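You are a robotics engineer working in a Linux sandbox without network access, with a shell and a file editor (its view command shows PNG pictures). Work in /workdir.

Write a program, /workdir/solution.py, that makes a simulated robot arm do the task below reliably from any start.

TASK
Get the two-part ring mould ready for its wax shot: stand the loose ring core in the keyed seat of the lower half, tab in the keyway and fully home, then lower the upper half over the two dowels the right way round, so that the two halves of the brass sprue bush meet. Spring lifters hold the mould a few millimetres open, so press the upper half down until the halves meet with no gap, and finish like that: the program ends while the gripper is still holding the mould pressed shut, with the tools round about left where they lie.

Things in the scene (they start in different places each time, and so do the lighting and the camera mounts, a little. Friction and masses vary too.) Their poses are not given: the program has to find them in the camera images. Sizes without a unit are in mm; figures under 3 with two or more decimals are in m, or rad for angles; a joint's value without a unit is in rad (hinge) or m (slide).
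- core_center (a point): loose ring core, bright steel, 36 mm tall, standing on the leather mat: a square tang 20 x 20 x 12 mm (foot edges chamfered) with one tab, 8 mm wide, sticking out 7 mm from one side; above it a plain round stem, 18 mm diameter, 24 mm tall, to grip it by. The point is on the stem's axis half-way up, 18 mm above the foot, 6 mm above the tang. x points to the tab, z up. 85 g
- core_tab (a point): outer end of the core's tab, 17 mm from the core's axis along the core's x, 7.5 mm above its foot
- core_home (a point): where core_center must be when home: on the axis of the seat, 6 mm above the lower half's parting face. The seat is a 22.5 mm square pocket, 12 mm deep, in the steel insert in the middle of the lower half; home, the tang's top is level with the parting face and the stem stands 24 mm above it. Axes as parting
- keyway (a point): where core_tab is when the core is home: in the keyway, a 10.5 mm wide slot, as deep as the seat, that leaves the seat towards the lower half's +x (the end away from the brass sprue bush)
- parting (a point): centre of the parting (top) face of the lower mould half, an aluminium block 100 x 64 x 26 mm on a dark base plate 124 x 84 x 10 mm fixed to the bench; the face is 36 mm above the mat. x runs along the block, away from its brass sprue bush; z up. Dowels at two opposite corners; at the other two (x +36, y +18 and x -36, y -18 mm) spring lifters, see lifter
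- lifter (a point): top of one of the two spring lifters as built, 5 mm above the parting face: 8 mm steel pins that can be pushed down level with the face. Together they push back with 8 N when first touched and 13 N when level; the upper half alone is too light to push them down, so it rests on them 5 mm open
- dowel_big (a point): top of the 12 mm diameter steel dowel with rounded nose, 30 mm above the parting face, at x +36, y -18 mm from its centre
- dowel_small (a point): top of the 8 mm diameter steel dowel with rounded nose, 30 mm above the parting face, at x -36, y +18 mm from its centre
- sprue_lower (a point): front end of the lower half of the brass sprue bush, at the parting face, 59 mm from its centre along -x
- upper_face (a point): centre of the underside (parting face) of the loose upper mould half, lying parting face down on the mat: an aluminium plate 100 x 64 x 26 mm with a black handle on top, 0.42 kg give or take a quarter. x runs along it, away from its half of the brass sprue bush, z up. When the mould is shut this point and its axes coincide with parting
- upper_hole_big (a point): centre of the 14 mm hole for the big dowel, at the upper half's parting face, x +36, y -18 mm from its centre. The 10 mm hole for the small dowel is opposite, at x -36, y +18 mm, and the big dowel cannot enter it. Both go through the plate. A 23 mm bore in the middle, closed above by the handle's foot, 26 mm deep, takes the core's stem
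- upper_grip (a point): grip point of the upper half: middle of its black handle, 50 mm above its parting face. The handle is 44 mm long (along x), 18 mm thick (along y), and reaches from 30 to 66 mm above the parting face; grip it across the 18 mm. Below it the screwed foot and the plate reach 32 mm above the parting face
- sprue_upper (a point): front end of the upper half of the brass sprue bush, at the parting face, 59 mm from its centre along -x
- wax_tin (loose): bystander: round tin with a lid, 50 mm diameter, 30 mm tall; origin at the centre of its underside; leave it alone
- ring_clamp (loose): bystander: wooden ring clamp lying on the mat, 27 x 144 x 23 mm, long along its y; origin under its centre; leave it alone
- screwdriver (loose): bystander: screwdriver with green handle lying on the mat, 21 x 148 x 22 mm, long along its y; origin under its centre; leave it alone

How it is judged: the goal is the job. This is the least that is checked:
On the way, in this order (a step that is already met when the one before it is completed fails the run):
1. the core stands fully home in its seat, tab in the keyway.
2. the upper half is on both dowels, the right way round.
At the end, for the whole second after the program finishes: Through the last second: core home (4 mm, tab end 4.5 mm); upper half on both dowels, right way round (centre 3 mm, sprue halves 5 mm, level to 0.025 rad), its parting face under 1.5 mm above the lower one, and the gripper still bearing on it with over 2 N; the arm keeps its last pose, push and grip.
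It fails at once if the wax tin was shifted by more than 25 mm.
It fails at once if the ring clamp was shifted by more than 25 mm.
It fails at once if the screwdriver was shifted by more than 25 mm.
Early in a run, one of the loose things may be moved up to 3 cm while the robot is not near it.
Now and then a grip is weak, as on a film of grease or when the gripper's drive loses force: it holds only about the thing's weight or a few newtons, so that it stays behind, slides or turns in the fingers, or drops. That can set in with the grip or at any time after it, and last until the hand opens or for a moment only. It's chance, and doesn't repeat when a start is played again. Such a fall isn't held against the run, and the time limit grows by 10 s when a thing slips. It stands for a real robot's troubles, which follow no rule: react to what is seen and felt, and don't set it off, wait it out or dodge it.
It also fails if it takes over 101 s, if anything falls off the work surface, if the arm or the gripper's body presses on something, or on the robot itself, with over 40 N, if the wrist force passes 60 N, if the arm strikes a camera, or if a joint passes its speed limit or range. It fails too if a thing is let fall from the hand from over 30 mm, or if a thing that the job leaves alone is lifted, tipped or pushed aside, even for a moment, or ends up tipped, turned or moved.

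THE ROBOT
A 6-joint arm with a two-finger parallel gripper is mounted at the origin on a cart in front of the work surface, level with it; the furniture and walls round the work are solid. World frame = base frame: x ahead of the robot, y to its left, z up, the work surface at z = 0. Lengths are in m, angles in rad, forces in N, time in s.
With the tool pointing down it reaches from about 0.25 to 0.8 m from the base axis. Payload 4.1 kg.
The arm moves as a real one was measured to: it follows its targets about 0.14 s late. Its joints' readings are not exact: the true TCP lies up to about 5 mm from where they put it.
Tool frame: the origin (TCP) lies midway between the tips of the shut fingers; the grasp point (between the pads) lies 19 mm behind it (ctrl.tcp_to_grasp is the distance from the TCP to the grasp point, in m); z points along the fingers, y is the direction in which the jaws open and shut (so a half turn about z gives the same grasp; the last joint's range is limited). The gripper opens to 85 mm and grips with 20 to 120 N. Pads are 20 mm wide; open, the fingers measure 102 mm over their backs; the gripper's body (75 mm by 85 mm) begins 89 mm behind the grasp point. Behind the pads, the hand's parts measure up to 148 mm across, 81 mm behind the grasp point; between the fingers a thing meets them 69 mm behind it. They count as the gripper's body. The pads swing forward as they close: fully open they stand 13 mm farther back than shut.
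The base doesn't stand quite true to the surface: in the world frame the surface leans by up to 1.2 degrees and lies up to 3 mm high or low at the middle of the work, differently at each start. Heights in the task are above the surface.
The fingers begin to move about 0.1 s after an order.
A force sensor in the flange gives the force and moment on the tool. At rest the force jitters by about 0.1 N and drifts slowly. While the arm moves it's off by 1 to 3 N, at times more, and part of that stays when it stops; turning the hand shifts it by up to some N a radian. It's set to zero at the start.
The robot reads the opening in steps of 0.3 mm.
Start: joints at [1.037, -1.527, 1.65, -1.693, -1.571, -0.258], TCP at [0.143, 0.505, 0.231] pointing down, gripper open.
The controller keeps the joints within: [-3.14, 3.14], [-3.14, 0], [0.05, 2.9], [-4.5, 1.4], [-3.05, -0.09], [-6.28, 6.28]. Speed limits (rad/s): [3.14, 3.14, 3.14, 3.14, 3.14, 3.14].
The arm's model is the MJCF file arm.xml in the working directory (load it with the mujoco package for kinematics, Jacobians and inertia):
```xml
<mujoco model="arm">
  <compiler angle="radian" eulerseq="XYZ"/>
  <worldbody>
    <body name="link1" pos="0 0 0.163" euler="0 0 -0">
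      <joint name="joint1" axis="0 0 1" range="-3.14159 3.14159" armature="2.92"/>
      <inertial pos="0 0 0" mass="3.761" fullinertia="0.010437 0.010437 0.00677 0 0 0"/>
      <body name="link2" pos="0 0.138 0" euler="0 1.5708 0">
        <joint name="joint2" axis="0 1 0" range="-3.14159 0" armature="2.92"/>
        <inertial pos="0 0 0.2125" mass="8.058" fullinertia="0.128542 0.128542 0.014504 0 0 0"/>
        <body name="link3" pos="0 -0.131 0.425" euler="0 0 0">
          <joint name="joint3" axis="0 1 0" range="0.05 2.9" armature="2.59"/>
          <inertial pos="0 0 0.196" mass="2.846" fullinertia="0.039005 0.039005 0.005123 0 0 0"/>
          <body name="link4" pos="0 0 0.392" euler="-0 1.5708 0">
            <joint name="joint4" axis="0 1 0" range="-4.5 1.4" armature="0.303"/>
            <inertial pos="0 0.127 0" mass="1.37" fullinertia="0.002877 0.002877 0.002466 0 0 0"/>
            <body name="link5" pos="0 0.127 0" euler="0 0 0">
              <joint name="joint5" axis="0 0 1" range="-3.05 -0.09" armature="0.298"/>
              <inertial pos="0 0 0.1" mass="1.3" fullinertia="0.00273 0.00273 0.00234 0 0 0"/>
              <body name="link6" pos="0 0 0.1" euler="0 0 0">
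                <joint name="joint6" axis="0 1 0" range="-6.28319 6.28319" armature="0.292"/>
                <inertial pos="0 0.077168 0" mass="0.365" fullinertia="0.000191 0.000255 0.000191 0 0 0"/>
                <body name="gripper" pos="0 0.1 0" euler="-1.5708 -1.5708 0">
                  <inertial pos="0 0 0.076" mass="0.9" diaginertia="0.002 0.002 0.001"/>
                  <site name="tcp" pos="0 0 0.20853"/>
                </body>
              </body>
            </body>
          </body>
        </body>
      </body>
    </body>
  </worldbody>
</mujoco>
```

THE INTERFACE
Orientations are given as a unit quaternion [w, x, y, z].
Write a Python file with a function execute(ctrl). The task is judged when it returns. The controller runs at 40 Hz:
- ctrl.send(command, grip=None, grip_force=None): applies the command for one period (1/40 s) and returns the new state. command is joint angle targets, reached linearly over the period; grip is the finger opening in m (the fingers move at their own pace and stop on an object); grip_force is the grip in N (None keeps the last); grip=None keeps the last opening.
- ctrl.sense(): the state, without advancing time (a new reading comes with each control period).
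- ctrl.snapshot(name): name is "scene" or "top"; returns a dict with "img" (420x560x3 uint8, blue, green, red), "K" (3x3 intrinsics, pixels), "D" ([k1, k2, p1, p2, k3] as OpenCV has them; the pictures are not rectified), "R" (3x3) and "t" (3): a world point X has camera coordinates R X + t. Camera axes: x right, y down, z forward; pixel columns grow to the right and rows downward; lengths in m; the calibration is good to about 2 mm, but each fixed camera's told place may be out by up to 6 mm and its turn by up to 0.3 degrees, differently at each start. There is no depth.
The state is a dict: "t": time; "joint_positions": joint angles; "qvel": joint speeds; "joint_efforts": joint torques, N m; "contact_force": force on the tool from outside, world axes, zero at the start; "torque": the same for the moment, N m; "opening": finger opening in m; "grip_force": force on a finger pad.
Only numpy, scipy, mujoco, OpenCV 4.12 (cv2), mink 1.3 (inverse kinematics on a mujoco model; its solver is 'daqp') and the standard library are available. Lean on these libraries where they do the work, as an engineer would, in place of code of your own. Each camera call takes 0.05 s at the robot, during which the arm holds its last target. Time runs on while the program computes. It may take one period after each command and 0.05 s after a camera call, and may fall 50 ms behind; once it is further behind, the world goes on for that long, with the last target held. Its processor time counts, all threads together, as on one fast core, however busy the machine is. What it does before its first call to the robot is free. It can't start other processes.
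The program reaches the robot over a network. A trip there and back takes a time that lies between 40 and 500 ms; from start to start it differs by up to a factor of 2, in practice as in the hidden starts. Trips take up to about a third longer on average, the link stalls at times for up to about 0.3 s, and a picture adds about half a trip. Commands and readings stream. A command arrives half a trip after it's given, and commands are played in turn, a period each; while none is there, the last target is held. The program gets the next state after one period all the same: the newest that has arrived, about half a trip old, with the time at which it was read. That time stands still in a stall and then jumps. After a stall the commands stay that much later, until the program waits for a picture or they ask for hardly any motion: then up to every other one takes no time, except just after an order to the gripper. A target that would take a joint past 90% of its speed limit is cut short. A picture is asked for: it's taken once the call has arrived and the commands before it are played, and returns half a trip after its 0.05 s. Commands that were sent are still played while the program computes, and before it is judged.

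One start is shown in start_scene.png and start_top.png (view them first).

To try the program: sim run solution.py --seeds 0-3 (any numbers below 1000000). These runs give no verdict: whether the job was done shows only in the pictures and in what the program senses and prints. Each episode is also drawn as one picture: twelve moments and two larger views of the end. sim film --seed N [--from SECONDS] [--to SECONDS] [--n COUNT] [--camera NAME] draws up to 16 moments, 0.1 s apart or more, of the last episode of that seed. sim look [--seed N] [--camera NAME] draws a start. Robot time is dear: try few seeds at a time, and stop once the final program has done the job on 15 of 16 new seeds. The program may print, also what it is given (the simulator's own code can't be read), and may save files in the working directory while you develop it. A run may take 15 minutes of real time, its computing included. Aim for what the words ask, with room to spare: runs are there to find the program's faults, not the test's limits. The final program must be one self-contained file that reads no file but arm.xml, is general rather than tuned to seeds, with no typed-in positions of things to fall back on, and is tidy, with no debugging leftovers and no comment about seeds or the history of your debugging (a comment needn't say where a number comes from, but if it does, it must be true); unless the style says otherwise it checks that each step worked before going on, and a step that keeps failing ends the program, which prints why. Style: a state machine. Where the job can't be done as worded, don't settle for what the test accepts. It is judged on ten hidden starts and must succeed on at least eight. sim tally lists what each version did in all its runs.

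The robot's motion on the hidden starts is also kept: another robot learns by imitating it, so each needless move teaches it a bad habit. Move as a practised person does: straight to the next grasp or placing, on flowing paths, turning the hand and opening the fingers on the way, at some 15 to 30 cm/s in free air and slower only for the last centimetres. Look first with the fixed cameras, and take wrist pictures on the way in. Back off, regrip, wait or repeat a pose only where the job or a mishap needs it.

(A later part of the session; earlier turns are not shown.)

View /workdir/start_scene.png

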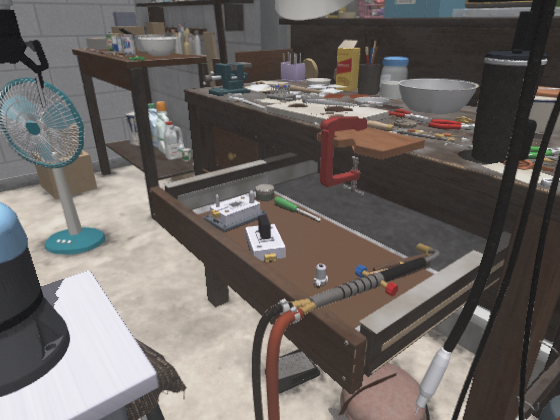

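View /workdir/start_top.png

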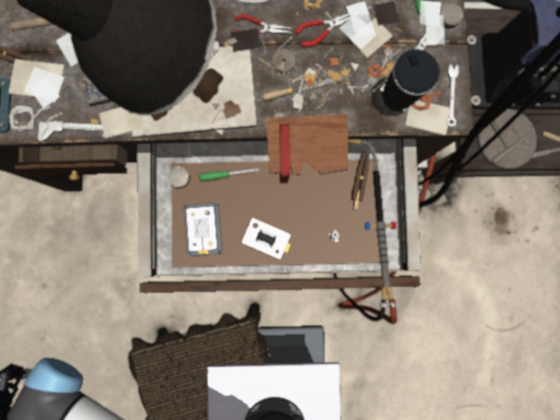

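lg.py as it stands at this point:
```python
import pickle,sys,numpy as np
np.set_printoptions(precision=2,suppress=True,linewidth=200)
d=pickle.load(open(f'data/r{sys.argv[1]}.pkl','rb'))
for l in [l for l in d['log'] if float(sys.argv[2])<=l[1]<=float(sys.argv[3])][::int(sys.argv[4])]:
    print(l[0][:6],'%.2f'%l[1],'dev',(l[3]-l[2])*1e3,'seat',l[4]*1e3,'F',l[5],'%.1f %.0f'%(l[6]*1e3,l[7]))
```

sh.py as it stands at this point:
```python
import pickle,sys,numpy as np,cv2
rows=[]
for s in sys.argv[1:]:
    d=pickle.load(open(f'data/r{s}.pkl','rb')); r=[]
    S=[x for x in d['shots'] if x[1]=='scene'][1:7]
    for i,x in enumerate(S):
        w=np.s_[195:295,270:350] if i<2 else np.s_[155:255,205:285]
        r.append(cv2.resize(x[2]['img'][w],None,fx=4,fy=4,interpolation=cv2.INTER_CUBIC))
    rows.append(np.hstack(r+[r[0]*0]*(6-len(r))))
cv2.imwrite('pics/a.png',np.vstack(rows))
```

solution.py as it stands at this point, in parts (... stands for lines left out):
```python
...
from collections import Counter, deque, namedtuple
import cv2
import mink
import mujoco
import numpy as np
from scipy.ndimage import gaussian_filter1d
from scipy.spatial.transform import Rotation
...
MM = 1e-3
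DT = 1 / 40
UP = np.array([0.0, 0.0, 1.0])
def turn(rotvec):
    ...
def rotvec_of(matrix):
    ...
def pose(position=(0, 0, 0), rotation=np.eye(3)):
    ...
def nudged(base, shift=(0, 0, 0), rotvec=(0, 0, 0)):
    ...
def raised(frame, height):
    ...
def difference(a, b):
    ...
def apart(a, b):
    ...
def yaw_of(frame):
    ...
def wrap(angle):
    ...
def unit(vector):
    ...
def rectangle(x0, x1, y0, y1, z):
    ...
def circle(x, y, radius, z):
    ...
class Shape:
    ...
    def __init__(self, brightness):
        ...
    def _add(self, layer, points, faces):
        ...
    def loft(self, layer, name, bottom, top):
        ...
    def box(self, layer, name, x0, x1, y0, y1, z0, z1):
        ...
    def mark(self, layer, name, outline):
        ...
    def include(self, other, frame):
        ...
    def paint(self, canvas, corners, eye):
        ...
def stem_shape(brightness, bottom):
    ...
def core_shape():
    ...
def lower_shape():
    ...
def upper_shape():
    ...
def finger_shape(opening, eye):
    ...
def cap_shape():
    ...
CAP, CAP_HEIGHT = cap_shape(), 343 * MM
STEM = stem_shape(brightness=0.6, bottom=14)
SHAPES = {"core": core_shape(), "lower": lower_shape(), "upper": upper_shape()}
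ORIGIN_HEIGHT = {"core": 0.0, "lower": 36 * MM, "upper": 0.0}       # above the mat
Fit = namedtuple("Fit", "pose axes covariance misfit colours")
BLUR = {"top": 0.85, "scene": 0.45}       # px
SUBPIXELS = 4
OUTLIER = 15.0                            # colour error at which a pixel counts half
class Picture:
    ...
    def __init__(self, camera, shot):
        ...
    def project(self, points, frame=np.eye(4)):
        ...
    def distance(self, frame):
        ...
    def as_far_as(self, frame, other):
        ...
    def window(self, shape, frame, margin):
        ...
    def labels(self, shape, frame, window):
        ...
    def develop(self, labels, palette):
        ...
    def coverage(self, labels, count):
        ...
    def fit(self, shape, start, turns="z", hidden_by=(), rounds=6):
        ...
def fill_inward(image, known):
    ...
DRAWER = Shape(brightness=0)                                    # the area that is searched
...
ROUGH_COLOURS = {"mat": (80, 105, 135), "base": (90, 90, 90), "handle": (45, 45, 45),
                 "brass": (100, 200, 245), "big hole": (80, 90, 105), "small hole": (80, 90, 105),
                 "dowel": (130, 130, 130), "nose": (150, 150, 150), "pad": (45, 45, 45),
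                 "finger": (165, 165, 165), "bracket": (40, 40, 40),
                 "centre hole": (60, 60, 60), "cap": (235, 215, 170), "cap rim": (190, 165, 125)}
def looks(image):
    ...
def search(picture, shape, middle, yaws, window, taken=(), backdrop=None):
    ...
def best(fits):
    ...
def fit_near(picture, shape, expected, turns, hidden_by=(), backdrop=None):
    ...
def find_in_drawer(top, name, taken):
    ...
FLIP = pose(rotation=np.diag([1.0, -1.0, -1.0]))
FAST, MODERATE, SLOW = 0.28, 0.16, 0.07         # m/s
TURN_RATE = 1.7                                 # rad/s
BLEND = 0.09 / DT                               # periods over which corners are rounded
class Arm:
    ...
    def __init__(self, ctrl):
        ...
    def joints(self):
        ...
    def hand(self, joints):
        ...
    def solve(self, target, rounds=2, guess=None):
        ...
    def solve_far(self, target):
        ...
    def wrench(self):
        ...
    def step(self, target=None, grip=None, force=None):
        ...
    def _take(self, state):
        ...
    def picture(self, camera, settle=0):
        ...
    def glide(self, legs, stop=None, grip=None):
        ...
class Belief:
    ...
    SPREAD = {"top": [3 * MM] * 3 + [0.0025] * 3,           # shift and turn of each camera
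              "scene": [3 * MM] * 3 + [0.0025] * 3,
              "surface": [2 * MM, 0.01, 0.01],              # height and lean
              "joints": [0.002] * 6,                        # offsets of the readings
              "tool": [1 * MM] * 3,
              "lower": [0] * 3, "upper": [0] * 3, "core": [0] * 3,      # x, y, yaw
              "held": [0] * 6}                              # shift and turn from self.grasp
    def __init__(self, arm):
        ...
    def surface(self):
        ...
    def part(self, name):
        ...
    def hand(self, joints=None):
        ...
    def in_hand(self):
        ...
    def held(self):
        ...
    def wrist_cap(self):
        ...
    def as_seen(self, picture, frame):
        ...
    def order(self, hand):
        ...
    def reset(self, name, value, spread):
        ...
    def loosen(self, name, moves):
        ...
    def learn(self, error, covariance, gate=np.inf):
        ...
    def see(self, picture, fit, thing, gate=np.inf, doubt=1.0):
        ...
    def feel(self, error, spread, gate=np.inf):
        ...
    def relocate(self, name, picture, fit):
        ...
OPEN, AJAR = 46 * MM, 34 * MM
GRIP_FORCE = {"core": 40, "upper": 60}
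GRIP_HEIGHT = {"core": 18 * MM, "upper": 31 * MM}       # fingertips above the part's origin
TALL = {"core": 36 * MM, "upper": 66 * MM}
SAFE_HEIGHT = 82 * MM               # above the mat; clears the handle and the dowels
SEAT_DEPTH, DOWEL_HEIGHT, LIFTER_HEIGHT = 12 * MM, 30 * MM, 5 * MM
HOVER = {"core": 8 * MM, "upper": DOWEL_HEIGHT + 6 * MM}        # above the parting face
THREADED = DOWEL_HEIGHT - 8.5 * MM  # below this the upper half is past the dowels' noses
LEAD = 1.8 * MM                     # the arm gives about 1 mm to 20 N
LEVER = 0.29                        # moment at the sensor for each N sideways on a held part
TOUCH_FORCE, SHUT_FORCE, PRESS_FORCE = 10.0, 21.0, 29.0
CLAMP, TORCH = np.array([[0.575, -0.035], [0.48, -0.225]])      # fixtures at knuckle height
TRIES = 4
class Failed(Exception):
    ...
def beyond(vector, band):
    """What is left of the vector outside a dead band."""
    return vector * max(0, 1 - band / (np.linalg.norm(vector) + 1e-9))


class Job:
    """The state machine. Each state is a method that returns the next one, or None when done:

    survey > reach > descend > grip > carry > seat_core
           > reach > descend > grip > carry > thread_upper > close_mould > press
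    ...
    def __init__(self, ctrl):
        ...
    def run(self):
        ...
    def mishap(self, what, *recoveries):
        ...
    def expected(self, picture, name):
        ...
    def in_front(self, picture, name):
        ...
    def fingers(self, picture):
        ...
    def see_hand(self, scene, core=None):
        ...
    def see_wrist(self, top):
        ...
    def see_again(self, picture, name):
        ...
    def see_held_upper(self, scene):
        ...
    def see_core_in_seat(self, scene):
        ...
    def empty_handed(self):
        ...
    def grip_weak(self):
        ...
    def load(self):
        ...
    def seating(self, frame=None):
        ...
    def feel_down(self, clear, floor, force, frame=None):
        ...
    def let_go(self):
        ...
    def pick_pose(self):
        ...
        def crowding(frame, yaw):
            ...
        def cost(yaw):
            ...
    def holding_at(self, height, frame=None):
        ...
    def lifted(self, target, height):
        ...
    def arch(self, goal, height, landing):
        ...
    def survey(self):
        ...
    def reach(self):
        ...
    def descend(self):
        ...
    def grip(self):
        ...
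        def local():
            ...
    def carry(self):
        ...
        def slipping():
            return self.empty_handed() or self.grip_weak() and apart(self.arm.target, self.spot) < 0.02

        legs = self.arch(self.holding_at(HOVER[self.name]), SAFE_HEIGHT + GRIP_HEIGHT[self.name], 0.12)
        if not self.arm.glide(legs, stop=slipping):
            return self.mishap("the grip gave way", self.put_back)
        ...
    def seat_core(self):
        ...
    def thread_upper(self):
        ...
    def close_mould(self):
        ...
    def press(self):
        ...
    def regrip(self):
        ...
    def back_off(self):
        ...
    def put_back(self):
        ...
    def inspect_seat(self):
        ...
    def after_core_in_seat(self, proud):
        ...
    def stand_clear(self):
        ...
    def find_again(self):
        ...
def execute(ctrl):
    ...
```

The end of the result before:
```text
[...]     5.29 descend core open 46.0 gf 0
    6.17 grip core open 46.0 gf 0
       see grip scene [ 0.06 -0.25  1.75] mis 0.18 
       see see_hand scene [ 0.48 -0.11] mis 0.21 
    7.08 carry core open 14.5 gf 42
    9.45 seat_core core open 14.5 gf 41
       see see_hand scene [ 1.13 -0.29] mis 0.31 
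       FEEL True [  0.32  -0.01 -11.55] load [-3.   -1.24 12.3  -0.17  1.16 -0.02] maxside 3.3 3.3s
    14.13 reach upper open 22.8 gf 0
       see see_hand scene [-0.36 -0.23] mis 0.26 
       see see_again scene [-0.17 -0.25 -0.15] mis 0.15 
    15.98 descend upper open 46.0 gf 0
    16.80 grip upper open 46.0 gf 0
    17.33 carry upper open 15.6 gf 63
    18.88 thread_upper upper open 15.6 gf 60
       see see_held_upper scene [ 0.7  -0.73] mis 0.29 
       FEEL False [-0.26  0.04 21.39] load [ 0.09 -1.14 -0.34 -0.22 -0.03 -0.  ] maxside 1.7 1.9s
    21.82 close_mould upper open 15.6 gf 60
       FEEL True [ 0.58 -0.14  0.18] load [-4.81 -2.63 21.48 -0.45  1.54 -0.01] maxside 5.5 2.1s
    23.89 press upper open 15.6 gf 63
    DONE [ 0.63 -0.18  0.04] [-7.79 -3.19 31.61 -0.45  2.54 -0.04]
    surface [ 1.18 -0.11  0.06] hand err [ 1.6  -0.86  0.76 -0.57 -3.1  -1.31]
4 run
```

```bash
cd /workdir; python lg.py 0 21.3 22.6 4; cat > t9.py <<'E'
exec(open('rp.py').read())
rows=[]
for s in (0,2,6):
    j,p=at(s,'seat_core','scene'); B=j.belief; r=[]
    for c in ('top','scene'):
        q=at(s,'survey',c)[1]; e=j.expected(q,'lower'); f=q.fit(SHAPES['lower'],e,'z',j.in_front(q,'lower'),20); print(s,c,f.axes@difference(f.pose,e)*[1e3,1e3,57]); r.append(show(q,SHAPES['lower'],f,35,4))
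    rows.append(np.hstack(r)); r=[]
    sh,h=j.fingers(p); sh.include(SHAPES['core'],B.in_hand())
    F=[p.fit(sh,raised(h,z*MM),'',rounds=15) for z in (-3,-1,1,3,5)]; print([(f.axes@difference(f.pose,h)*1e3,round(float(f.misfit),3)) for f in F]); r.append(show(p,sh,best(F),35,4))
    j,p=at(s,'thread_upper','scene'); B=j.belief; e=B.as_seen(p,B.held()); f=p.fit(SHAPES['upper'],e,'z',[j.fingers(p)],15); print(f.axes@difference(f.pose,e)*[1e3,1e3,57]); r.append(show(p,SHAPES['upper'],f,35,4)); rows.append(np.hstack(r))
cv2.imwrite('pics/a.png',np.vstack(rows))
E
python t9.py
```

View /workdir/pics/a.png

```text
thread 21.30 dev [-0.21 -0.26  1.53] seat [-0.14 -0.43 26.71] F [-1.98 -2.11  5.28 -1.03  0.62 -0.15] 15.6 59
thread 21.42 dev [-0.28 -0.41  0.95] seat [-0.19 -0.72 25.87] F [-3.04 -3.49  5.42 -1.54  0.96 -0.22] 15.6 59
thread 21.51 dev [-0.29 -0.36  0.47] seat [-0.25 -0.84 25.32] F [-3.73 -4.14  4.48 -1.82  1.17 -0.26] 15.6 59
thread 21.60 dev [-0.2  -0.29  0.15] seat [-0.23 -0.93 25.01] F [-4.32 -4.35  5.93 -1.85  1.43 -0.29] 15.6 59
thread 21.72 dev [-0.1  -0.17 -0.  ] seat [-0.23 -0.94 24.85] F [-4.97 -3.82  7.53 -1.74  1.63 -0.29] 15.6 59
thread 21.80 dev [-0.01 -0.14 -0.01] seat [-0.22 -1.03 24.82] F [-4.76 -3.09  8.05 -1.54  1.58 -0.27] 15.6 59
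thread 21.91 dev [ 0.03 -0.08  0.12] seat [-0.27 -1.09 24.83] F [-4.25 -2.72  7.74 -1.35  1.4  -0.25] 15.6 59
thread 22.01 dev [ 0.06 -0.07  0.31] seat [-0.3  -1.16 24.83] F [-3.62 -2.02  7.4  -1.15  1.17 -0.21] 15.6 60
thread 22.12 dev [ 0.06 -0.04  0.49] seat [-0.36 -1.22 24.78] F [-3.21 -1.56  7.36 -0.98  1.01 -0.18] 15.6 60
thread 22.15 dev [ 0.08 -0.02  0.7 ] seat [-0.37 -1.26 24.77] F [-3.12 -1.33  7.55 -0.91  0.98 -0.17] 15.6 60
thread 22.15 dev [ 0.08 -0.02  0.92] seat [-0.37 -1.26 24.77] F [-3.12 -1.33  7.55 -0.91  0.98 -0.17] 15.6 60
thread 22.42 dev [ 0.06 -0.07  0.93] seat [-0.39 -1.33 24.59] F [-3.61 -0.46  9.54 -0.71  1.07 -0.16] 15.6 60
back_o 22.51 dev [ 0.1  -0.06  0.99] seat [-0.1  -0.52 24.56] F [-3.77 -0.16 10.23 -0.63  1.11 -0.15] 15.6 60
0 top [ 0.17 -0.01 -0.44]
0 scene [-0.06  0.03  0.02]
[(array([0.68, 2.44]), 0.4), (array([ 0.45, -1.4 ]), 0.305), (array([ 0.4 , -1.41]), 0.311), (array([ 0.23, -2.73]), 0.316), (array([ 0.37, -2.7 ]), 0.301)]
[ 0.06 -1.51 -0.26]
2 top [ 0.05  0.1  -0.26]
2 scene [ 0.06  0.13 -0.22]
[(array([ 0.78, -1.61]), 0.219), (array([ 0.77, -1.54]), 0.221), (array([ 0.77, -1.53]), 0.22), (array([ 0.74, -1.82]), 0.217), (array([ 0.73, -1.85]), 0.218)]
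[ 0.4  -0.81  0.12]
6 top [ 0.03 -0.06  0.16]
6 scene [ 0.05  0.13 -0.26]
[(array([-0.2 , -1.59]), 0.283), (array([-0.2 , -1.57]), 0.286), (array([-0.21, -1.53]), 0.286), (array([-0.21, -1.57]), 0.283), (array([-0.21, -1.55]), 0.29)]
[ 0.68  0.18 -0.29]
```

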